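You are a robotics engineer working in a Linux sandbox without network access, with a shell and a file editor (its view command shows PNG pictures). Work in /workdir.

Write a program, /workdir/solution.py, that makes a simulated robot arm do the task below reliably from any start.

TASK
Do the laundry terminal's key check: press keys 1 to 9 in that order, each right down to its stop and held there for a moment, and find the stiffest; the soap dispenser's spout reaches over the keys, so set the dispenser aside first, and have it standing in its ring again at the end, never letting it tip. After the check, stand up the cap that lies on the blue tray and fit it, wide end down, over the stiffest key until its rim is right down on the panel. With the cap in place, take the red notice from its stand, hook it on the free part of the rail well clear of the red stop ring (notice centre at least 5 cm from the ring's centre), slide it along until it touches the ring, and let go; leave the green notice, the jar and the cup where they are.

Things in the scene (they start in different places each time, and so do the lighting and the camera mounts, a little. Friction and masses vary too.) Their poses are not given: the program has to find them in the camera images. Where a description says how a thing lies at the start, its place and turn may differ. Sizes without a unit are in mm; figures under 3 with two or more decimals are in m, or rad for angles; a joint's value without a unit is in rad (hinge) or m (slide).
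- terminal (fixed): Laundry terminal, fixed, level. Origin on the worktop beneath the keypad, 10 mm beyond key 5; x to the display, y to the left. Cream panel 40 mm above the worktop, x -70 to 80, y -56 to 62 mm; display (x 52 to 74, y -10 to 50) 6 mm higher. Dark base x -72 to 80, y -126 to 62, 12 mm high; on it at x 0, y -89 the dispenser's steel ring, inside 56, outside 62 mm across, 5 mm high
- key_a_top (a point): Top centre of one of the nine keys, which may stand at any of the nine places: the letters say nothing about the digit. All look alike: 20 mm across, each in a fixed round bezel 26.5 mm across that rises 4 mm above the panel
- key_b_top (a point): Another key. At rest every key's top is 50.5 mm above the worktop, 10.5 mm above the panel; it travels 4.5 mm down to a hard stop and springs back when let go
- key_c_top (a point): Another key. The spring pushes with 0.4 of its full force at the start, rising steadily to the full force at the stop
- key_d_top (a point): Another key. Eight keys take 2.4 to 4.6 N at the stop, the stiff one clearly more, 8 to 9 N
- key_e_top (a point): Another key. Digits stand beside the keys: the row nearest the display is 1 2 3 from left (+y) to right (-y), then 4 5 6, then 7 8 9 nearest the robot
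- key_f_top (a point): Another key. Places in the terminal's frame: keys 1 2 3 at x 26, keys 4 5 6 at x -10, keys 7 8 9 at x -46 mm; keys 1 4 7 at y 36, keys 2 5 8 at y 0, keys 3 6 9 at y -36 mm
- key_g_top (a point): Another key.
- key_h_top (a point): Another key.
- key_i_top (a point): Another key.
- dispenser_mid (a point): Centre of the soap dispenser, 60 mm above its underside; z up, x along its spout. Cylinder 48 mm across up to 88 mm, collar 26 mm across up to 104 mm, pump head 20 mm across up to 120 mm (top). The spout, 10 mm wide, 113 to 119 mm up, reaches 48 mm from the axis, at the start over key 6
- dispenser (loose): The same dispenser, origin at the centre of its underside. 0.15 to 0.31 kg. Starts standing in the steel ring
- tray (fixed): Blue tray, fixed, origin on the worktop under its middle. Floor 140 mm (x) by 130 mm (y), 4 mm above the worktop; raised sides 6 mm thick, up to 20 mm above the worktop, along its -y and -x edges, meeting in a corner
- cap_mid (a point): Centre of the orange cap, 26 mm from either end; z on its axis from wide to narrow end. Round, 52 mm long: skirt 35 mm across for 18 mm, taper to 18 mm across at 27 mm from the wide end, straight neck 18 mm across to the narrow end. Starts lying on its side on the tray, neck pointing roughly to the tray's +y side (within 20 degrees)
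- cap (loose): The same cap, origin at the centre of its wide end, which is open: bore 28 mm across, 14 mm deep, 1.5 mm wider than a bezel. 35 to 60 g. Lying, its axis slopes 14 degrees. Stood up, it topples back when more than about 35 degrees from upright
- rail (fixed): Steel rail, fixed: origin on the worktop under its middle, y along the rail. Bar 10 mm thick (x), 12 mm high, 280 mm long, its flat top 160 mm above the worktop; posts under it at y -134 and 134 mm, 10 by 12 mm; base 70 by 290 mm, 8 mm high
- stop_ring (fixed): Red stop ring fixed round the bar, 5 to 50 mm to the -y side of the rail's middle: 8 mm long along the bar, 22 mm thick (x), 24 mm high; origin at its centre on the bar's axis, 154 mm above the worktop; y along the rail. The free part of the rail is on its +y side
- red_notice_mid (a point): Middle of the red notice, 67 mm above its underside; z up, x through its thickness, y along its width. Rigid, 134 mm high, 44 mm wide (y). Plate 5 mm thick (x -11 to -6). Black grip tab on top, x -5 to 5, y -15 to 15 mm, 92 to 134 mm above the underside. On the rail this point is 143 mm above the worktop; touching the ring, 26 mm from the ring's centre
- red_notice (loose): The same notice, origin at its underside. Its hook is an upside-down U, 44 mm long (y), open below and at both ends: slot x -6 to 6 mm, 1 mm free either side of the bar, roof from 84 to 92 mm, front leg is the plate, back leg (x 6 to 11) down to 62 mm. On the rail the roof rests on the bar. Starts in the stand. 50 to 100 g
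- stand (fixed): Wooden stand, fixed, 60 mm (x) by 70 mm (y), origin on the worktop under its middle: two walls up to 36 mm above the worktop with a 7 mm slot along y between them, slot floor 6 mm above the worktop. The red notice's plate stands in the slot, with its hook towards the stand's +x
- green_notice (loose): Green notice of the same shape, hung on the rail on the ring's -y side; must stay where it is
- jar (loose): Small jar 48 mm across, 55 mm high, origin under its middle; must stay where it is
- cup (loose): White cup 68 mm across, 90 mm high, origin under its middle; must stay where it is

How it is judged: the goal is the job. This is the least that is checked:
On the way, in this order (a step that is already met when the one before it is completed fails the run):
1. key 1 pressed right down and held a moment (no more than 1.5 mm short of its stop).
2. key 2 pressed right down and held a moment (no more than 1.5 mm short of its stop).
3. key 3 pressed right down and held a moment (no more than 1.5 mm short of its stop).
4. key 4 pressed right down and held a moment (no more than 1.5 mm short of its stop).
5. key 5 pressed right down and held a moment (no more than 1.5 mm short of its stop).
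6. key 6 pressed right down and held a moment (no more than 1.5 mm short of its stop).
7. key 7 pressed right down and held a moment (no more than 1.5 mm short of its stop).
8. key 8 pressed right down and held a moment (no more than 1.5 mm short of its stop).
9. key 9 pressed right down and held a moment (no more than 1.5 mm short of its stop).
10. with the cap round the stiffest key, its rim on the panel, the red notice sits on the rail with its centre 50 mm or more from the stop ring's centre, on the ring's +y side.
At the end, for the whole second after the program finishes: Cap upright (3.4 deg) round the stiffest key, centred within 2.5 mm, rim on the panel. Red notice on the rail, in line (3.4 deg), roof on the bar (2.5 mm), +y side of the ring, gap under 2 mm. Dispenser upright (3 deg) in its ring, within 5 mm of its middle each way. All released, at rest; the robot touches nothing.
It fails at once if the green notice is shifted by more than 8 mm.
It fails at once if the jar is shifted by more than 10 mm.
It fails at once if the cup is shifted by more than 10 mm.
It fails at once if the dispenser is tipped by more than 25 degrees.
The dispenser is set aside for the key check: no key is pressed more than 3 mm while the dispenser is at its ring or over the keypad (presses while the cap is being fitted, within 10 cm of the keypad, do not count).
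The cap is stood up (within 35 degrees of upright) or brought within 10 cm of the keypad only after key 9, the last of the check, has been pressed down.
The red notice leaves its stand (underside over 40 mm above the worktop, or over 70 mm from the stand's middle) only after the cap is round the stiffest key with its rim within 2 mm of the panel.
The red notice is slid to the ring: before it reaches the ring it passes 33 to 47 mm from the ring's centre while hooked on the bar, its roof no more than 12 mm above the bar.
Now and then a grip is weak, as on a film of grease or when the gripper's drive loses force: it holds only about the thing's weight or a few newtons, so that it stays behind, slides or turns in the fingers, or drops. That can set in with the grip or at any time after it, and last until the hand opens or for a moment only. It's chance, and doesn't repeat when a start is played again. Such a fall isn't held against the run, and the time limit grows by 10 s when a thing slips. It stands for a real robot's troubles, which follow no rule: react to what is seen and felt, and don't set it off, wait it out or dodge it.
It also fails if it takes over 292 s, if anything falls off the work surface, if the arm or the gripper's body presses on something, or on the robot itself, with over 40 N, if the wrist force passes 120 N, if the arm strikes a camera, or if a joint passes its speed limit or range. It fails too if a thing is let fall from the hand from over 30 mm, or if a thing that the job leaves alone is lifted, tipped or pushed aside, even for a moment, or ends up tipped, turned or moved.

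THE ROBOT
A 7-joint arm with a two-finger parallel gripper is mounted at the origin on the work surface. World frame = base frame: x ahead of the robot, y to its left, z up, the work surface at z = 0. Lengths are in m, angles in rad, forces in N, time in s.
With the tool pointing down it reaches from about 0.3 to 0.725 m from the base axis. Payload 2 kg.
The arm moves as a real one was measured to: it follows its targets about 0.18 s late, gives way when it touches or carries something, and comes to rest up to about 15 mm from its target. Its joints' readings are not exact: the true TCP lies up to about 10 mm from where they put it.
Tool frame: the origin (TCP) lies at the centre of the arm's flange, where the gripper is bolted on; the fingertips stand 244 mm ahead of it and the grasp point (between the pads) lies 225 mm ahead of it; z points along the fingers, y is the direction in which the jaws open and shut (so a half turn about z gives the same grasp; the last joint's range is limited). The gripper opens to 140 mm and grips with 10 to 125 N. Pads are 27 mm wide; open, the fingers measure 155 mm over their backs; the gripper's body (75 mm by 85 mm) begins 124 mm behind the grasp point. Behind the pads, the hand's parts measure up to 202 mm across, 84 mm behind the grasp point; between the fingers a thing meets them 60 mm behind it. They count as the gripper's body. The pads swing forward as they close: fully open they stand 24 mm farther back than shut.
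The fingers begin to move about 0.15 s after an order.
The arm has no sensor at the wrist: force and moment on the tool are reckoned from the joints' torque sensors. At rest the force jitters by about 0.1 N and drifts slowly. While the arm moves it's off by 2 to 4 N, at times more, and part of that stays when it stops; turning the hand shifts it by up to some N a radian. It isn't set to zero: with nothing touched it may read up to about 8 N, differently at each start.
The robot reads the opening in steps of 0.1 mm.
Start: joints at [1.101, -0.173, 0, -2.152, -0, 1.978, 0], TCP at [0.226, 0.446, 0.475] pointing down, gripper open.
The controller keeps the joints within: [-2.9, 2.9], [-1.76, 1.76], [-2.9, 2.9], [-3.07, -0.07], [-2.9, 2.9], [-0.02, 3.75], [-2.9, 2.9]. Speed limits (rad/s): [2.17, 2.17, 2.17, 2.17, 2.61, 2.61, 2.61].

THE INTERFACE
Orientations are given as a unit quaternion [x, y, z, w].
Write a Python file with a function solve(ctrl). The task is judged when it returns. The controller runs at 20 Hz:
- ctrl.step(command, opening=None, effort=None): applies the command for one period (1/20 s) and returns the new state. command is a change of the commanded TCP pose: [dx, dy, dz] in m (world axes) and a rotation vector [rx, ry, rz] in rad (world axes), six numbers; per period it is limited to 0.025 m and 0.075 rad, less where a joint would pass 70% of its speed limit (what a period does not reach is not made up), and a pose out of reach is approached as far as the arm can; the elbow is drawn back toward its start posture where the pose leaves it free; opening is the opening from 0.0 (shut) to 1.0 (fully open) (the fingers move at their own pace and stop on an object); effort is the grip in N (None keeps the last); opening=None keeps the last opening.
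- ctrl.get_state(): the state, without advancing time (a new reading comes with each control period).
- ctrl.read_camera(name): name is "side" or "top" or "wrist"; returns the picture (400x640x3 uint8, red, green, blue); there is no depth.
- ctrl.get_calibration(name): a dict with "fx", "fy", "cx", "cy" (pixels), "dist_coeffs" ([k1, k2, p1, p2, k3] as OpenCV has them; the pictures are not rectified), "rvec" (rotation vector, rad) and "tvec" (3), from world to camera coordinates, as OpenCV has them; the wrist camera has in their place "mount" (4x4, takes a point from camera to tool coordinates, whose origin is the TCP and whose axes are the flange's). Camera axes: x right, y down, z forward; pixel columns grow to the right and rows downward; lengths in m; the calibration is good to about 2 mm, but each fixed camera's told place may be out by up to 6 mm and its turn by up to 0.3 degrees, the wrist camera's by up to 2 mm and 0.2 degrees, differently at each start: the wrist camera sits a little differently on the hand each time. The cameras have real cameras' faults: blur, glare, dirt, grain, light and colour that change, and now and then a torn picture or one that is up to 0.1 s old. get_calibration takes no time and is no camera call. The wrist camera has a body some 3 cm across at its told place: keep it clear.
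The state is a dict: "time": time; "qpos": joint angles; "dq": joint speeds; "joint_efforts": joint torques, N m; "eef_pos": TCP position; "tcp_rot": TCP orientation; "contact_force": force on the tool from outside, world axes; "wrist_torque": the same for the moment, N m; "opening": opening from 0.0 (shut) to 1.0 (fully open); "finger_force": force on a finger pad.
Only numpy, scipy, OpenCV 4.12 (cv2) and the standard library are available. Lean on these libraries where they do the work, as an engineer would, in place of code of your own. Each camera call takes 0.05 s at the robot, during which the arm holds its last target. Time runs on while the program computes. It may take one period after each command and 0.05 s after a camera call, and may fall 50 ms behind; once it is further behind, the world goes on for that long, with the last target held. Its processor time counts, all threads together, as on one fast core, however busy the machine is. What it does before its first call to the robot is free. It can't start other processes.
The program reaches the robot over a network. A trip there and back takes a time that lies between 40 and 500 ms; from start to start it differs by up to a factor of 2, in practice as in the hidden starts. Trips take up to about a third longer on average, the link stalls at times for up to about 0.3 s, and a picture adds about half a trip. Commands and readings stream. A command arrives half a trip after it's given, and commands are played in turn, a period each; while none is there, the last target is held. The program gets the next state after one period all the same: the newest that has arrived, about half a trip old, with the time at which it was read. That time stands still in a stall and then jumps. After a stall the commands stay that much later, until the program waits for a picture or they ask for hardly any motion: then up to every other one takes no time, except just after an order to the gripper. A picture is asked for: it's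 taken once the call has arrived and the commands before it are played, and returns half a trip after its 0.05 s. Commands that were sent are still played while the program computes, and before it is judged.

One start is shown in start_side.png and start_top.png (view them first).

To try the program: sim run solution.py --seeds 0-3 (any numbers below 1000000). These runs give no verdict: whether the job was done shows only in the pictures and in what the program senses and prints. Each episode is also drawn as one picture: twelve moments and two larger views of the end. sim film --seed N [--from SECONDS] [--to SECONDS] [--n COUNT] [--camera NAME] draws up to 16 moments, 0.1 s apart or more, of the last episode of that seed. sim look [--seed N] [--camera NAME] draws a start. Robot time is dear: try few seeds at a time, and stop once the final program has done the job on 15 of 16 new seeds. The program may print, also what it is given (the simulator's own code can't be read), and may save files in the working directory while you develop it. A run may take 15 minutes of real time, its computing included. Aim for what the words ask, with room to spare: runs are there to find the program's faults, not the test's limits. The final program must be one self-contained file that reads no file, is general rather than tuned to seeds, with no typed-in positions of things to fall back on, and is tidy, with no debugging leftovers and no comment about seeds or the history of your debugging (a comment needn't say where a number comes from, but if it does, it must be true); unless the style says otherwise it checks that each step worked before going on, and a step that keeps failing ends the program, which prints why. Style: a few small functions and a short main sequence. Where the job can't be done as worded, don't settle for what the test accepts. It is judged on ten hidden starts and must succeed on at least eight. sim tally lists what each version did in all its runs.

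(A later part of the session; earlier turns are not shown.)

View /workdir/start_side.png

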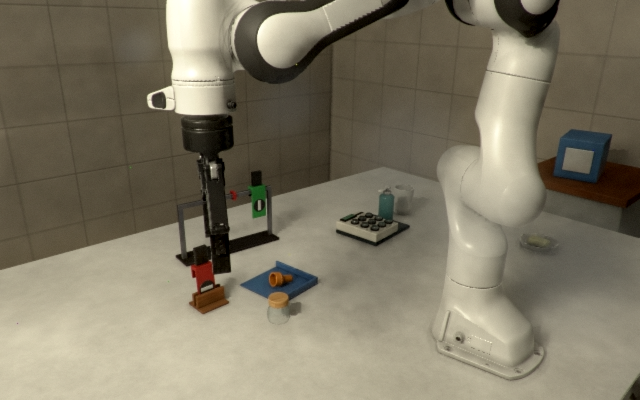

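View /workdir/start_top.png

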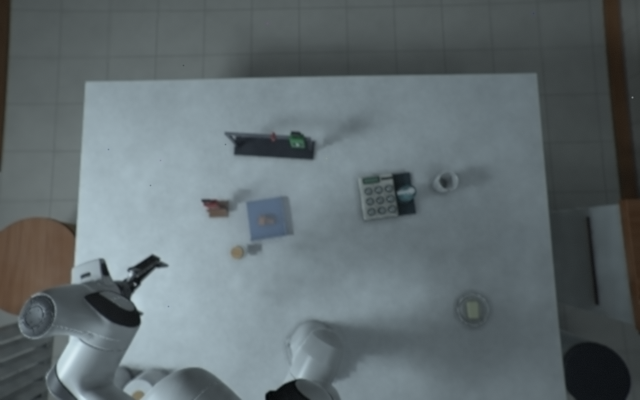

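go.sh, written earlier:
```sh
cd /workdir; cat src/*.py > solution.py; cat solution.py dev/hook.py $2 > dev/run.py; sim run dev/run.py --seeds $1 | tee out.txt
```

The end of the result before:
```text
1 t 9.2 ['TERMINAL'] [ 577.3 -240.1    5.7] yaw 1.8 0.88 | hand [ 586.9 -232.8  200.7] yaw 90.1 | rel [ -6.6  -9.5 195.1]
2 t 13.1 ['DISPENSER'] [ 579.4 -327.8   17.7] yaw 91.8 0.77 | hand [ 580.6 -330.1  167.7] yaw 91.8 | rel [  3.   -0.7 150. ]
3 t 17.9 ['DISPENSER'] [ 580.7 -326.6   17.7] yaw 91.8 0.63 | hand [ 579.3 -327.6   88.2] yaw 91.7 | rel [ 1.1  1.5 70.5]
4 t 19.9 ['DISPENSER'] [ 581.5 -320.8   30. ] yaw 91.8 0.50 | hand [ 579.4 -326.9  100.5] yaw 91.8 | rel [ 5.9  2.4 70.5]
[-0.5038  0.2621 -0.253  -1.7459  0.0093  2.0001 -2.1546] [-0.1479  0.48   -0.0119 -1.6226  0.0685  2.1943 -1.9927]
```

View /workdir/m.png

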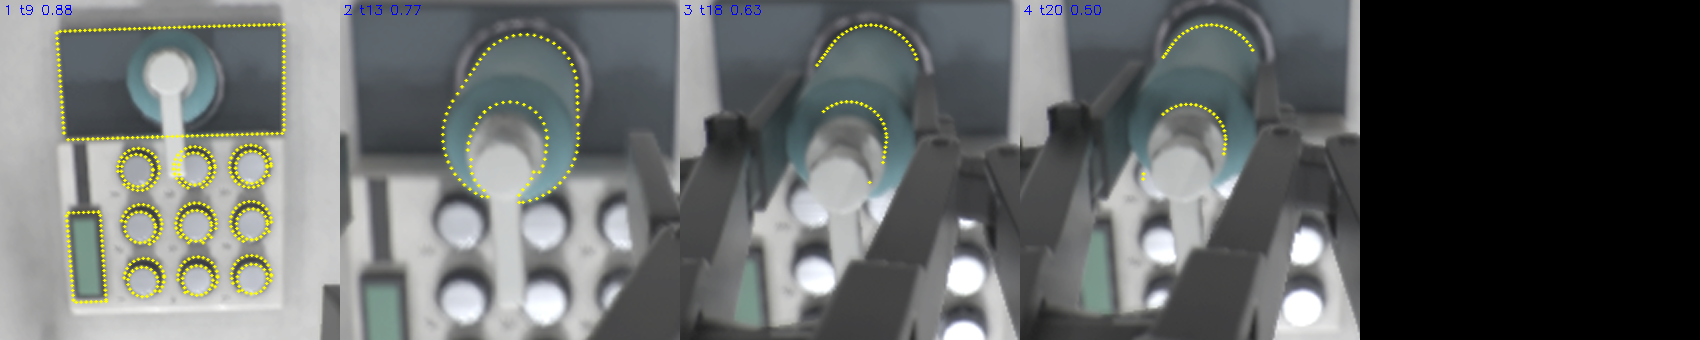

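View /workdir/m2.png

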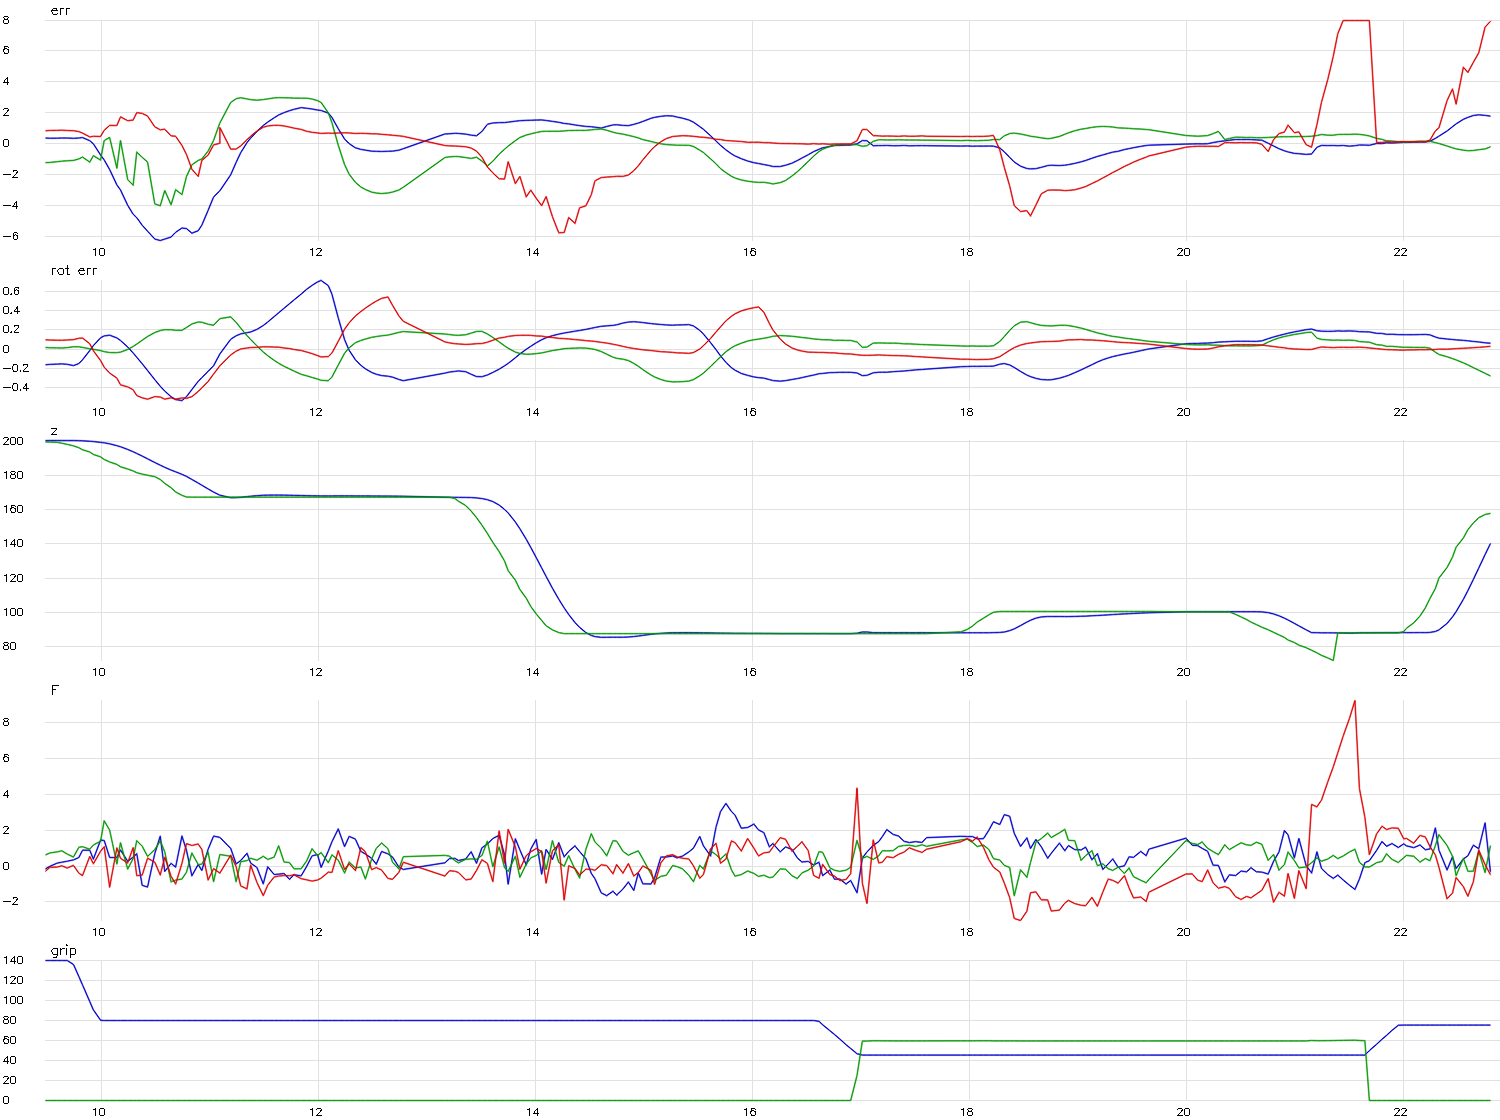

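```bash
cd /workdir; PYTHONPATH=dev python3 - <<'E'
from ed import sub
import re
sub('src/c_models.py',"""(cone((48, 48), (0, 88), TEAL) + cone((26, 26), (88, 104), WHITE)
""","""(cone((48, 48), (0, 88), (70, 92, 98)) + cone((48, 48), (88, 88), TEAL) + cone((26, 26), (103, 104), WHITE)
""")
sub('src/b_arm.py',"""        wanted = np.linalg.pinv(at_hand) @ (advance + 2.2 * DT * error)
""","""        elbow_drift = -.04 * self.state["qpos"][2] * np.eye(7)[2]
        wanted = elbow_drift + np.linalg.pinv(at_hand) @ (advance + 2.2 * DT * error - at_hand @ elbow_drift)
""","1.05, .75, .37","1.05, .6, .37")
s=open('src/f_common.py').read()
a=s.index('def check_held');b=s.index('def attempt')
s=s[:a]+'''class Grip:
    """Closes the fingers on a thing, and remembers how it then sits in the hand."""

    def __init__(self, arm, what, model, pose, tint, width, effort=60, free=(0, 1)):
        arm.grasp(what, width, effort)
        view = look(arm)
        pose = view.fit(model, pose, free, tint)[0]
        self.arm, self.what, self.tint = arm, what, tint
        self.in_hand = np.linalg.inv(arm.pose) @ pose
        x, y, w, h = cv2.boundingRect(view.part_map(posed(model, pose)) % HIDDEN)
        self.patch = np.s_[y - 16:y + h + 16, x - 16:x + w + 16]
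        self.looks = tint(view.picture[self.patch])[12:-12, 12:-12]

    @property
    def pose(self):
        return self.arm.pose @ self.in_hand

    def check(self):
        """The thing must still be at the same place in the wrist camera's picture."""
        for _ in range(2):
            seen = self.tint(look(self.arm).picture[self.patch])
            likeness = cv2.matchTemplate(seen, self.looks, cv2.TM_CCOEFF_NORMED)
            _, best, _, at = cv2.minMaxLoc(cv2.resize(likeness, None, fx=5, fy=5, interpolation=cv2.INTER_CUBIC))
            print("held", self.what, round(best, 2), np.subtract(at, 62) / 5)
            if best > .6 and np.linalg.norm(np.subtract(at, 62) / 5) < 1.8:
                return
        raise StepFailed(f"the {self.what} has slipped in the fingers")


'''+s[b:]
open('src/f_common.py','w').write(s)
sub('src/g_disp.py','''    arm.grasp("dispenser", 48 * MM, 60)
    in_hand = np.linalg.inv(arm.pose) @ look(arm).fit(DISPENSER, site.dispenser, (0, 1), tealness)[0]
''','''    grip = Grip(arm, "dispenser", DISPENSER, site.dispenser, tealness, 48 * MM)
''','check_held(arm, "dispenser", DISPENSER, in_hand, tealness)','grip.check()','arm.pose @ in_hand','grip.pose')
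sub('src/i_cap.py','''a little; returns its pose in the hand."""
    grip = cap_grip(site)
    travel(arm, at_height(grip, arm.goal[2, 3] - 15 * MM))
    arm.move(grip, speed=.07)''','''a little."""
    hand = cap_grip(site)
    travel(arm, at_height(hand, arm.goal[2, 3] - 15 * MM))
    arm.move(hand, speed=.07)''','''    arm.grasp("cap", width, 40)
    in_hand = np.linalg.inv(arm.pose) @ look(arm).fit(CAP, site.cap, tint=orangeness)[0]
''','''    grip = Grip(arm, "cap", CAP, site.cap, orangeness, width, free=(0, 1, 5))
''','check_held(arm, "cap", CAP, in_hand, orangeness)\n    return in_hand','grip.check()\n    return grip',
'in_hand = pick_cap(arm, site, 35 * MM)','in_hand = pick_cap(arm, site, 35 * MM).in_hand','in_hand = pick_cap(arm, site, 18 * MM)','grip = pick_cap(arm, site, 18 * MM)\n    in_hand = grip.in_hand','check_held(arm, "cap", CAP, in_hand, orangeness)','grip.check()')
sub('src/j_notice.py','''    arm.grasp("red notice", 10 * MM, 60)
    in_hand = np.linalg.inv(arm.pose) @ look(arm).fit(NOTICE, notice, (0, 1), redness)[0]
''','''    grip = Grip(arm, "red notice", NOTICE, notice, redness, 10 * MM)
''','check_held(arm, "red notice", NOTICE, in_hand, redness)','grip.check()','arm.pose @ in_hand','grip.pose','in_hand','grip')
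sub('dev/hook.py','s.trim,s.push','s.trim,s.push,s.sent,s.lean')
E
cat > dev/refit.py <<'E'
from lib import *
o=[];name=sys.argv[1];M=globals()[name]
for f in sys.argv[2:]:
    L=pickle.load(open('data/%s.pkl'%f,'rb'));D={x[0]:x for x in L['fits'] if x[2]==[name]}
    for n,x in D.items():
        v=View(*L['views'][n]);tint=globals()[x[6]];p,sh=v.fit(M,v.search(M,[x[5][0]],.01,tint)[0][1],(0,1),tint);print(f,n,ps(p),round(sh,2),(place(np.linalg.inv(L['views'][n][2])@p)*1e3).round(1));o.append(overlay(v,M,p,tint,340))
grid(o,5)
E
python3 dev/refit.py DISPENSER 8fc6 6cc3
```

View /workdir/m.png

```text
8fc6 2 [ 601.3 -321.1   16.9] yaw 76.4 0.47 [  1.5  -3.3 150.1]
8fc6 3 [ 601.9 -320.7   16.9] yaw 79.2 0.49 [-4.9 -0.3 70.4]
8fc6 4 [ 601.8 -320.7   29.7] yaw 79.5 0.37 [-4.7 -0.3 70.5]
8fc6 5 [ 463.3 -305.     4.9] yaw 79.9 0.76 [ -8.    1.2 148.6]
6cc3 2 [ 579.4 -327.8   17.7] yaw 91.8 0.84 [  2.9  -0.7 150. ]
6cc3 3 [ 580.3 -326.5   17.7] yaw 91.8 0.62 [ 1.2  1.1 70.5]
6cc3 4 [ 580.5 -325.4   30. ] yaw 91.8 0.64 [ 1.4  1.2 70.5]
```

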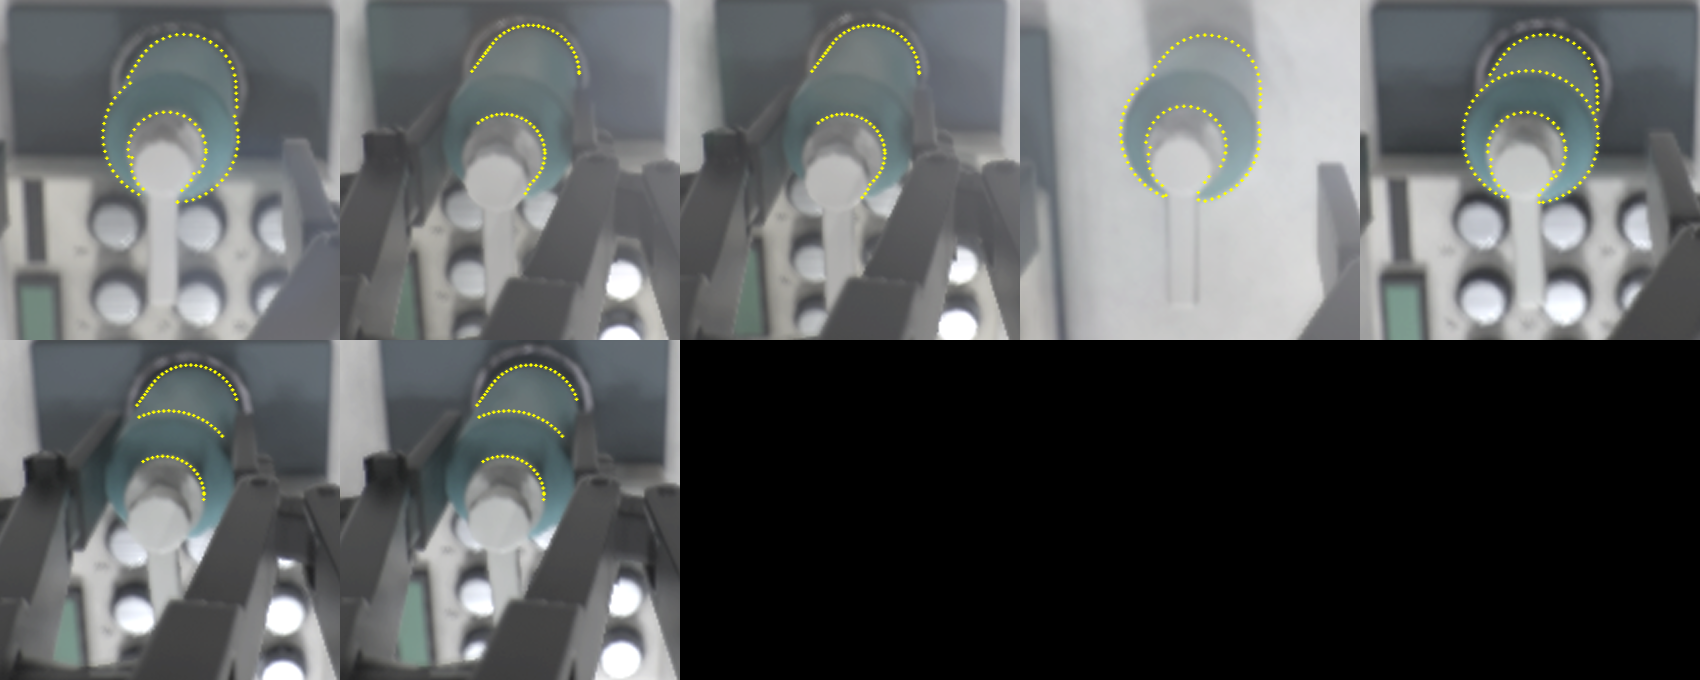

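```bash
cd /workdir; bash dev/go.sh 3 dev/one.py;  python3 dev/show.py $(grep -o 'LOG ....' out.txt | cut -c5-) 30 300
```

```text
seed 3: stopped at 108.07 s: the program stopped with an error, or used up its computing time (108.07 s, 2.82 s of it while the program computed)
  peaks (forces smoothed over 0.04 s; joint_speed as a share of its limit): {'wrist_N': 12.34, 'joint_speed': 0.51}
  printed:
    Traceback (most recent call last):
      File "/workdir/dev/run.py", line 1060, in solve
        _pk.dump(_L,open('/workdir/data/%s.pkl'%n,'wb'))
        ~~~~~~~~^^^^^^^^^^^^^^^^^^^^^^^^^^^^^^^^^^^^^^^^
    _pickle.PicklingError: Can't pickle <class '__main__.Robot'>: attribute lookup Robot on __main__ failed
    held dispenser 0.99 [ 0.2 -0.4]
    key forces, relative to the softest (N): [0.3 1.3 0.  0.6 0.2 0.9 0.7 5.1 1.3]
    key 8 is the stiffest
    held cap 1.0 [ 0.2 -0.2]
    cap_key: the fingers closed to 9 mm on the cap
    giving up: cap_key failed 1 times
    LOG 6cc3 survey_terminal 0-9 move_dispenser 9-26 check_keys 26-77 find_cap 77-82 pick_cap 82-86 lay_cap_out 82-96 stand_cap_up 96-107
seed 3 drawn, picture: /workdir/pics/film_6_3.png
1 run
Traceback (most recent call last):
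  File "/workdir/dev/show.py", line 2, in <module>
    L=pickle.load(open('/workdir/data/%s.pkl'%sys.argv[1],'rb'));t0,t1=(map(float,sys.argv[2:4]) if len(sys.argv)>2 else (0,999))
EOFError: Ran out of input
```

```bash
cd /workdir; sed -i "s/a\[0\].state\['time'\],r))/a[0].state['time'],None))/" dev/hook.py; sim film --seed 3 --from 92 --to 107 --n 12 --camera wrist; wc -l solution.py
```

View /workdir/pics/film_6_3.png

```text
picture: /workdir/pics/part_0_3.png
1025 solution.py
```

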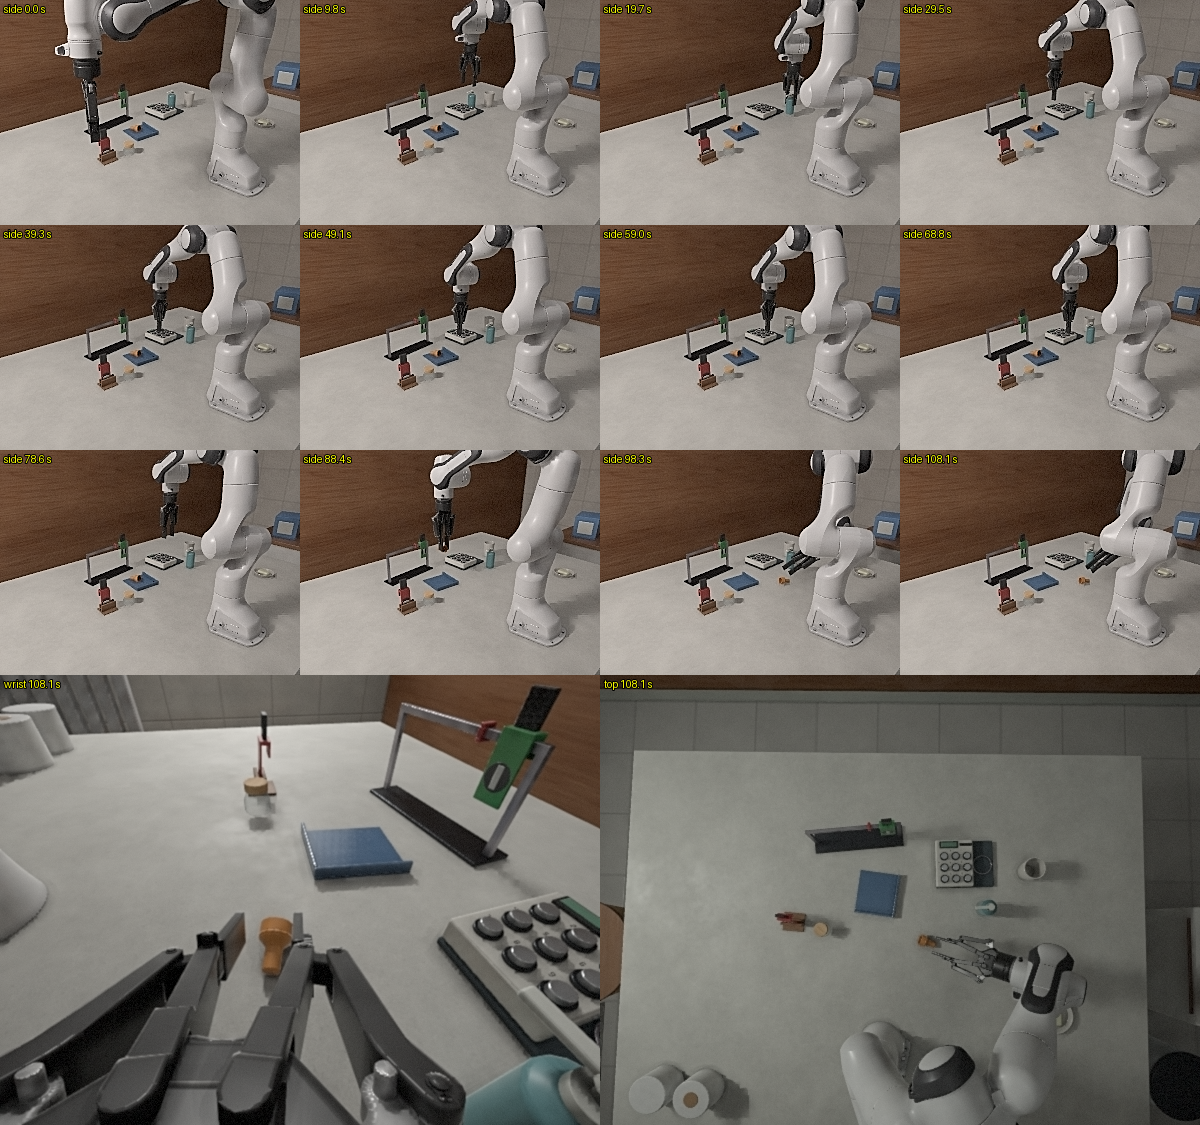

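View /workdir/pics/part_0_3.png

```bash
cd /workdir; wc -l src/*; cat > dev/captest.py <<'E'
TRIES=1
def _solve(ctrl):
    arm=Arm(ctrl);site=Site(look(arm,'top'))
    attempt(survey_terminal,arm,site)
    g=Arm.grasp
    def grasp(s,*a):
        look(s).fit(CAP,site.cap,tint=orangeness)
        try: g(s,*a)
        finally: look(s).fit(CAP,site.cap,tint=orangeness)
    Arm.grasp=grasp
    try: attempt(cap_key,arm,site,6)
    except StepFailed: pass
    Arm.grasp=g
    attempt(survey_rail,arm,site);attempt(hang_notice,arm,site)
E
bash dev/go.sh 3 dev/captest.py;  python3 dev/show.py 6cc3 9.5 300
```

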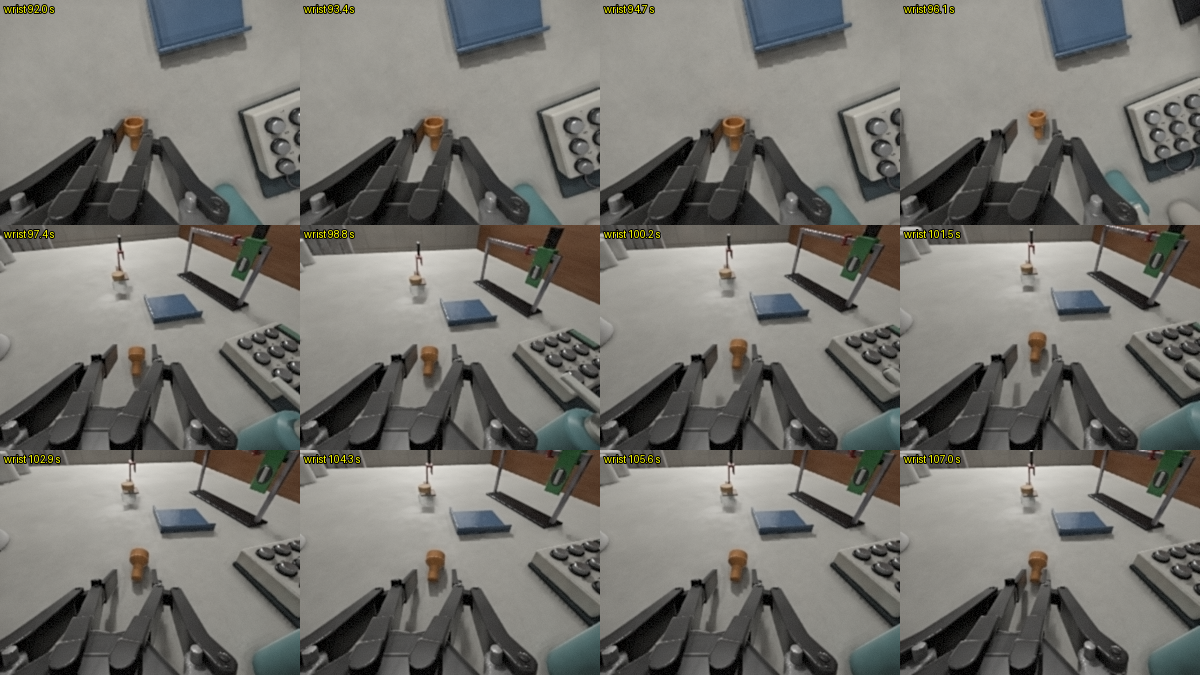

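```text
   75 src/a_base.py
  165 src/b_arm.py
   73 src/c_models.py
  149 src/d_vision.py
   87 src/e_site.py
   98 src/f_common.py
   61 src/g_disp.py
   48 src/h_keys.py
  171 src/i_cap.py
   79 src/j_notice.py
   19 src/k_main.py
 1025 total
seed 3: ran (72.93 s, 4.3 s of it while the program computed)
  peaks (forces smoothed over 0.04 s; joint_speed as a share of its limit): {'wrist_N': 10.69, 'joint_speed': 0.54}
  printed:
    held cap 0.99 [ 0.2 -0.2]
    cap_key: the hand met nothing on the way down
    held red notice 0.96 [-0.4 -1.2]
    held red notice 0.89 [-1.2  0. ]
    bar [-0.16028561 78.53603267 30.54599082]
    roof [-0.11680305 77.18328682  3.74821113]
    ring [-0.32802226 26.65976136  5.83337275]
    end [8.98602183e-01 2.44721228e+01 2.77555756e-14]
    LOG 6cc3 survey_terminal 0-10 find_cap 10-14 pick_cap 14-19 lay_cap_out 14-27 stand_cap_up 27-36 survey_rail 38-46 take_notice 46-54 hook_notice 54-62 slide_notice 62-71
seed 3 drawn, picture: /workdir/pics/film_7_3.png
1 run
1 t 10.2 ['TERMINAL'] [ 577.5 -240.4    5.8] yaw 1.8 0.89 | hand [ 587.  -231.6  200. ] yaw 90.3 | rel [ -9.7  -9.6 194.2]
2 t 13.8 ['CAP'] [514.5  27.2  24.8] yaw -166.7 0.81 | hand [501.5  27.7  90.8] yaw 20.0 | rel [12.2  5.2 66. ]
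3 t 16.0 ['CAP'] [514.5  29.2  24.8] yaw -162.0 0.58 | hand [501.   24.2  37.2] yaw 13.2 | rel [14.4 -1.6 12.4]
4 t 17.4 ['CAP'] [517.1  26.3  24.8] yaw -157.7 0.90 | hand [502.   24.3  37.8] yaw 13.2 | rel [15.2  1.5 13. ]
5 t 17.6 ['CAP'] [517.1  26.4  24.8] yaw -157.8 0.90 | hand [502.   24.3  37.8] yaw 13.2 | rel [15.2  1.5 13. ]
7 t 31.1 ['CAP'] [ 356.1 -169.7   20.8] yaw 64.2 0.58 | hand [ 356.9 -189.    64.6] yaw -108.4 | rel [27.8  7.1 38.3]
8 t 45.0 [] [669.7  70.5   5.8] yaw 5.4 0.92 | hand [654.8 125.3 265.2] yaw 96.3 | rel [-54.9   9.2 259.6]
9 t 45.6 ['STOP_RING'] [670.8  28.2   5.8] yaw 5.4 0.84 | hand [654.7 125.3 264.7] yaw 96.3 | rel [-97.    6.1 259.4]
10 t 49.2 [] [400.4 290.6   5.8] yaw -9.5 0.50 | hand [392.5 283.9 189.9] yaw 84.0 | rel [  7.1   8.5 184. ]
11 t 49.7 ['NOTICE'] [409.5 289.1  11.8] yaw -6.8 0.71 | hand [392.6 283.9 189.8] yaw 84.0 | rel [  6.5  17.7 177.9]
12 t 52.9 ['NOTICE'] [404.5 291.9  11.8] yaw -6.8 0.66 | hand [404.8 290.7 129.8] yaw 83.8 | rel [  1.5   0.7 118. ]
15 t 68.2 ['NOTICE'] [671.6  53.7  85.6] yaw -1.6 0.46 | hand [667.7  52.9 203.6] yaw 95.4 | rel [ -0.6   4.1 117.9]
16 t 69.2 ['NOTICE'] [669.3  53.8  86. ] yaw 4.1 0.65 | hand [669.1  53.  203.9] yaw 95.4 | rel [ -0.2  -0.  118. ]
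17 t 71.5 ['NOTICE'] [669.5  52.7  81.8] yaw 3.2 0.53 | hand [668.4  52.1 263.7] yaw 95.5 | rel [ -0.3   0.6 182. ]
[-1.2926 -0.4219 -0.3571 -2.713  -0.1061  1.4634 -2.0148] [ 0.582   0.467   0.4154 -1.4318  0.7913  2.6039  1.6723]
```

View /workdir/m.png

View /workdir/m2.png

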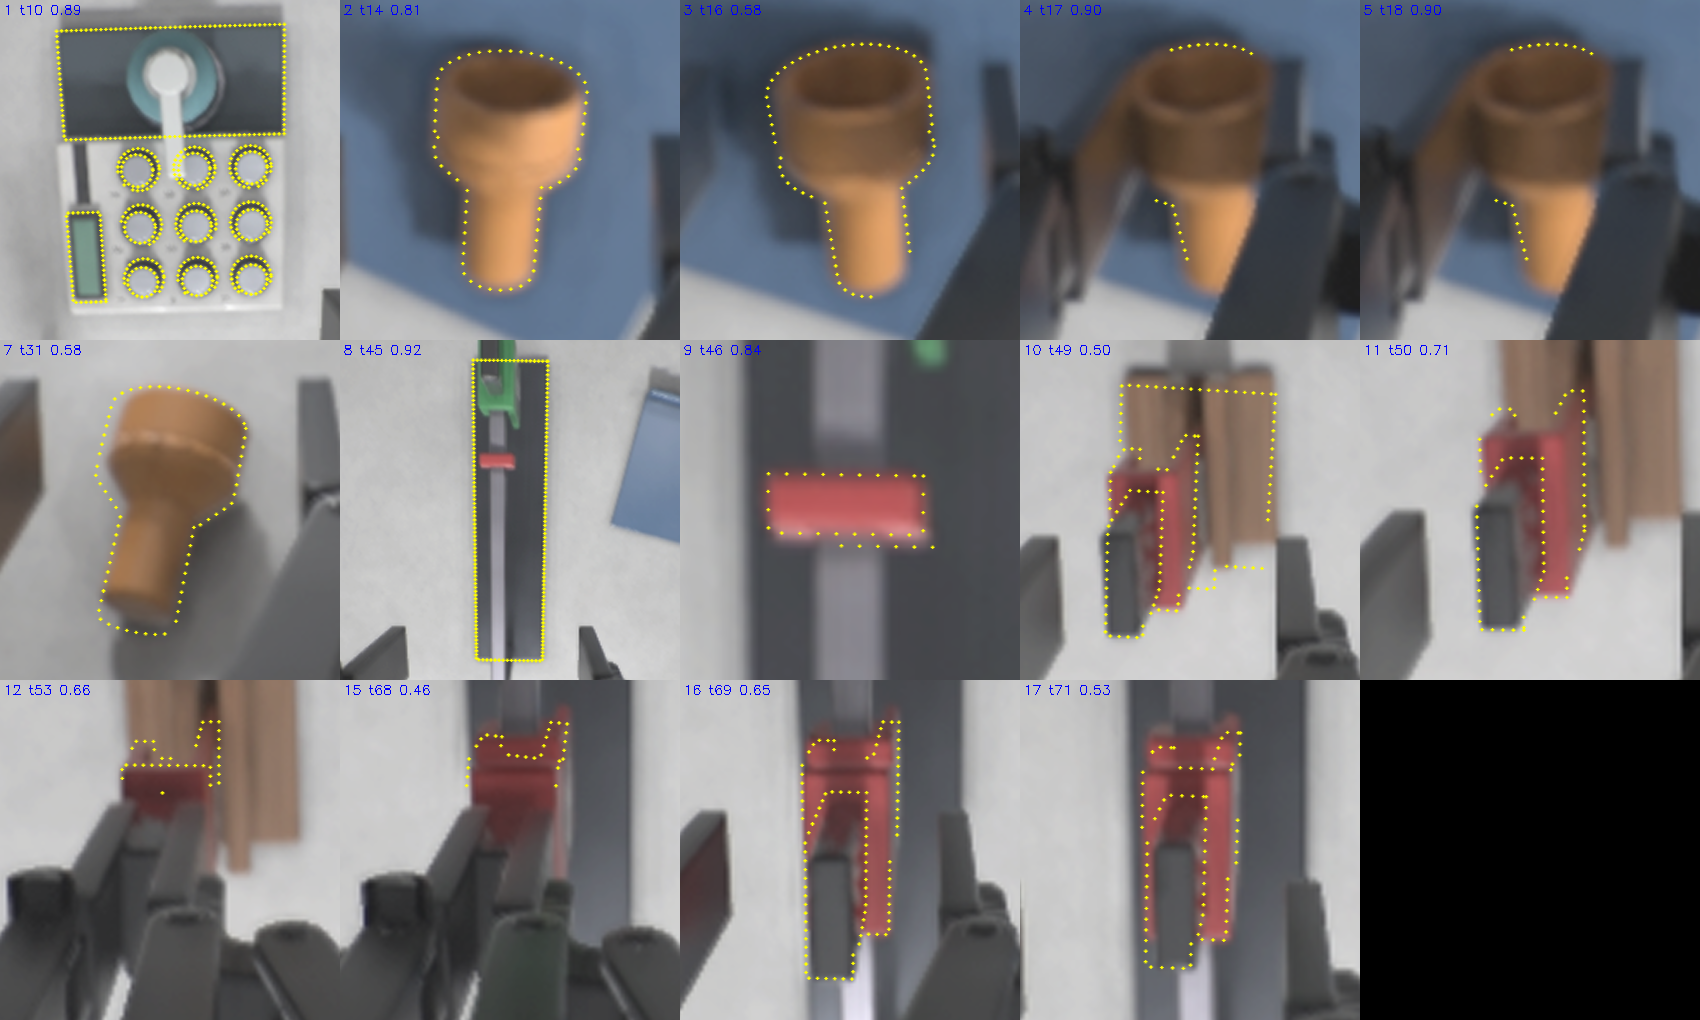

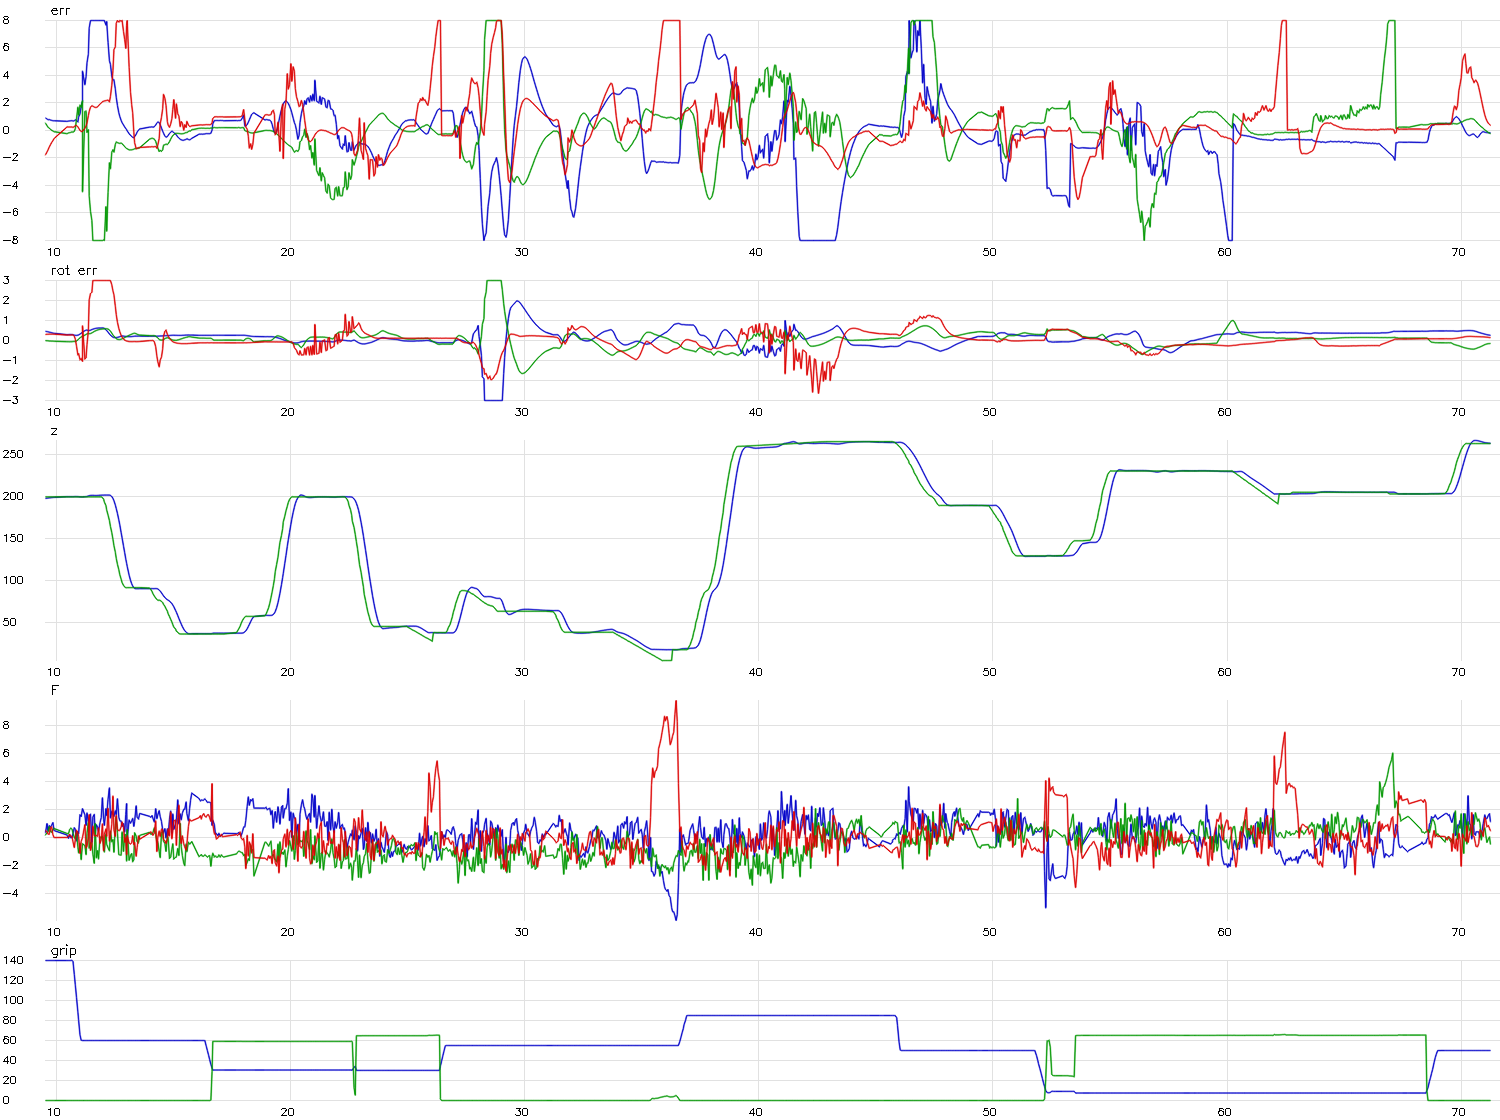

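```bash
cd /workdir; cat > dev/a4.py <<'E'
from lib import *
from scipy.ndimage import gaussian_filter1d as gf
L=pickle.load(open('data/%s.pkl'%sys.argv[1],'rb'));K_=L['ticks']
t=np.array([k[0]['time'] for k in K_]);q=np.array([k[0]['qpos'] for k in K_]);F=np.array([k[0]['contact_force'] for k in K_]);F-=np.median(F,0)
def cmds(k):
    qc=np.array([1.101,-0.173,0,-2.152,0,1.978,0]);o=[]
    for x in K_:
        for it in range(3):
            T,J=fk(qc);Ji=np.linalg.pinv(J);qc=qc+Ji@twist(T,x[5])-(it==0)*k*(np.eye(7)-Ji@J)[:,2]*qc[2]
        o.append(qc)
    return np.array(o)
J=np.array([fk(x)[1] for x in q]);K=J.transpose(0,2,1)@FLANGE_SPRINGS@J+JOINT_SPRINGS;D=J.transpose(0,2,1)@np.diag([37]*3+[2]*3)@J+np.diag([4,6,5,5,3,2,1.])
V=gf(np.array([k[0]['dq'] for k in K_]),1,axis=0);N=np.array([np.linalg.svd(j)[2][-1] for j in J])
for k in (.03,.035,.04,.045,.05):
    C=cmds(k);print(k,np.median(abs(np.sum(N[7:]*(C[:-7]-q[7:]),1))))
C=cmds(.04);o=[]
for d in (3,4,5,6):
  tau=gf(np.einsum('nij,nj->ni',K,np.roll(C,d,0)-q),1,axis=0)-np.einsum('nij,nj->ni',D,V);ok=(abs(V).max(1)<.12)&(abs(gf(F,3,axis=0)).max(1)<2);print('d',d)
  for j in range(7):
    print(j+1,*[np.percentile(tau[ok&(s*V[:,j]>.004),j],[20,50,80]).round(2) for s in(1,-1)])
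    if d==5:o.append(plot([(t,np.clip(tau[:,j],-2.5,2.5)),(t,np.clip(V[:,j]*30,-.3,.3)),(t,[k[6][j] for k in K_])],w=1800,h=190))
grid(o,1)
E
python3 dev/a4.py 6cc3
```

```text
0.03 0.02632087393890801
0.035 0.026421578730359607
0.04 0.029968634739664927
0.045 0.04200749140675761
0.05 0.04791029727819513
d 3
1 [1.14 1.58 2.  ] [-1.61 -0.98  5.86]
2 [0.49 0.73 1.86] [-3.04 -1.97 -0.89]
3 [-8.66  0.58  0.85] [-2.25 -1.36 -1.09]
4 [1.07 1.4  1.95] [-1.76 -1.52 -1.28]
5 [1.41 1.52 2.14] [-1.07 -1.02  0.23]
6 [-0.81  0.49  0.71] [-0.47 -0.38 -0.13]
7 [0.17 0.42 0.45] [-0.74 -0.69 -0.68]
d 4
1 [1.12 1.55 1.83] [-1.32 -0.93  5.94]
2 [0.3  0.59 1.47] [-2.37 -1.76 -0.85]
3 [-8.68  0.52  0.8 ] [-1.88 -1.24 -1.03]
4 [1.04 1.35 1.78] [-1.7  -1.32 -1.18]
5 [1.32 1.45 1.54] [-1.05 -1.01  0.29]
6 [-0.85  0.49  0.67] [-0.45 -0.38 -0.11]
7 [0.15 0.41 0.42] [-0.73 -0.68 -0.67]
d 5
1 [1.1  1.5  1.66] [-1.04 -0.88  6.02]
2 [0.08 0.44 0.79] [-2.05 -1.64 -0.76]
3 [-8.71  0.49  0.76] [-1.76 -1.1  -0.88]
4 [0.87 1.22 1.62] [-1.53 -1.13 -1.01]
5 [1.22 1.38 1.48] [-1.02 -0.99  0.36]
6 [-0.83  0.47  0.69] [-0.45 -0.37 -0.1 ]
7 [0.12 0.39 0.41] [-0.72 -0.66 -0.65]
d 6
1 [1.05 1.43 1.53] [-0.88 -0.74  6.1 ]
2 [-0.07  0.2   0.76] [-1.96 -1.44 -0.65]
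3 [-8.75  0.38  0.73] [-1.86 -0.99 -0.74]
4 [0.81 1.15 1.47] [-1.51 -0.98 -0.78]
5 [1.18 1.33 1.43] [-1.   -0.95  0.43]
6 [-0.99  0.43  0.68] [-0.44 -0.37 -0.08]
7 [0.1  0.37 0.4 ] [-0.72 -0.65 -0.64]
```

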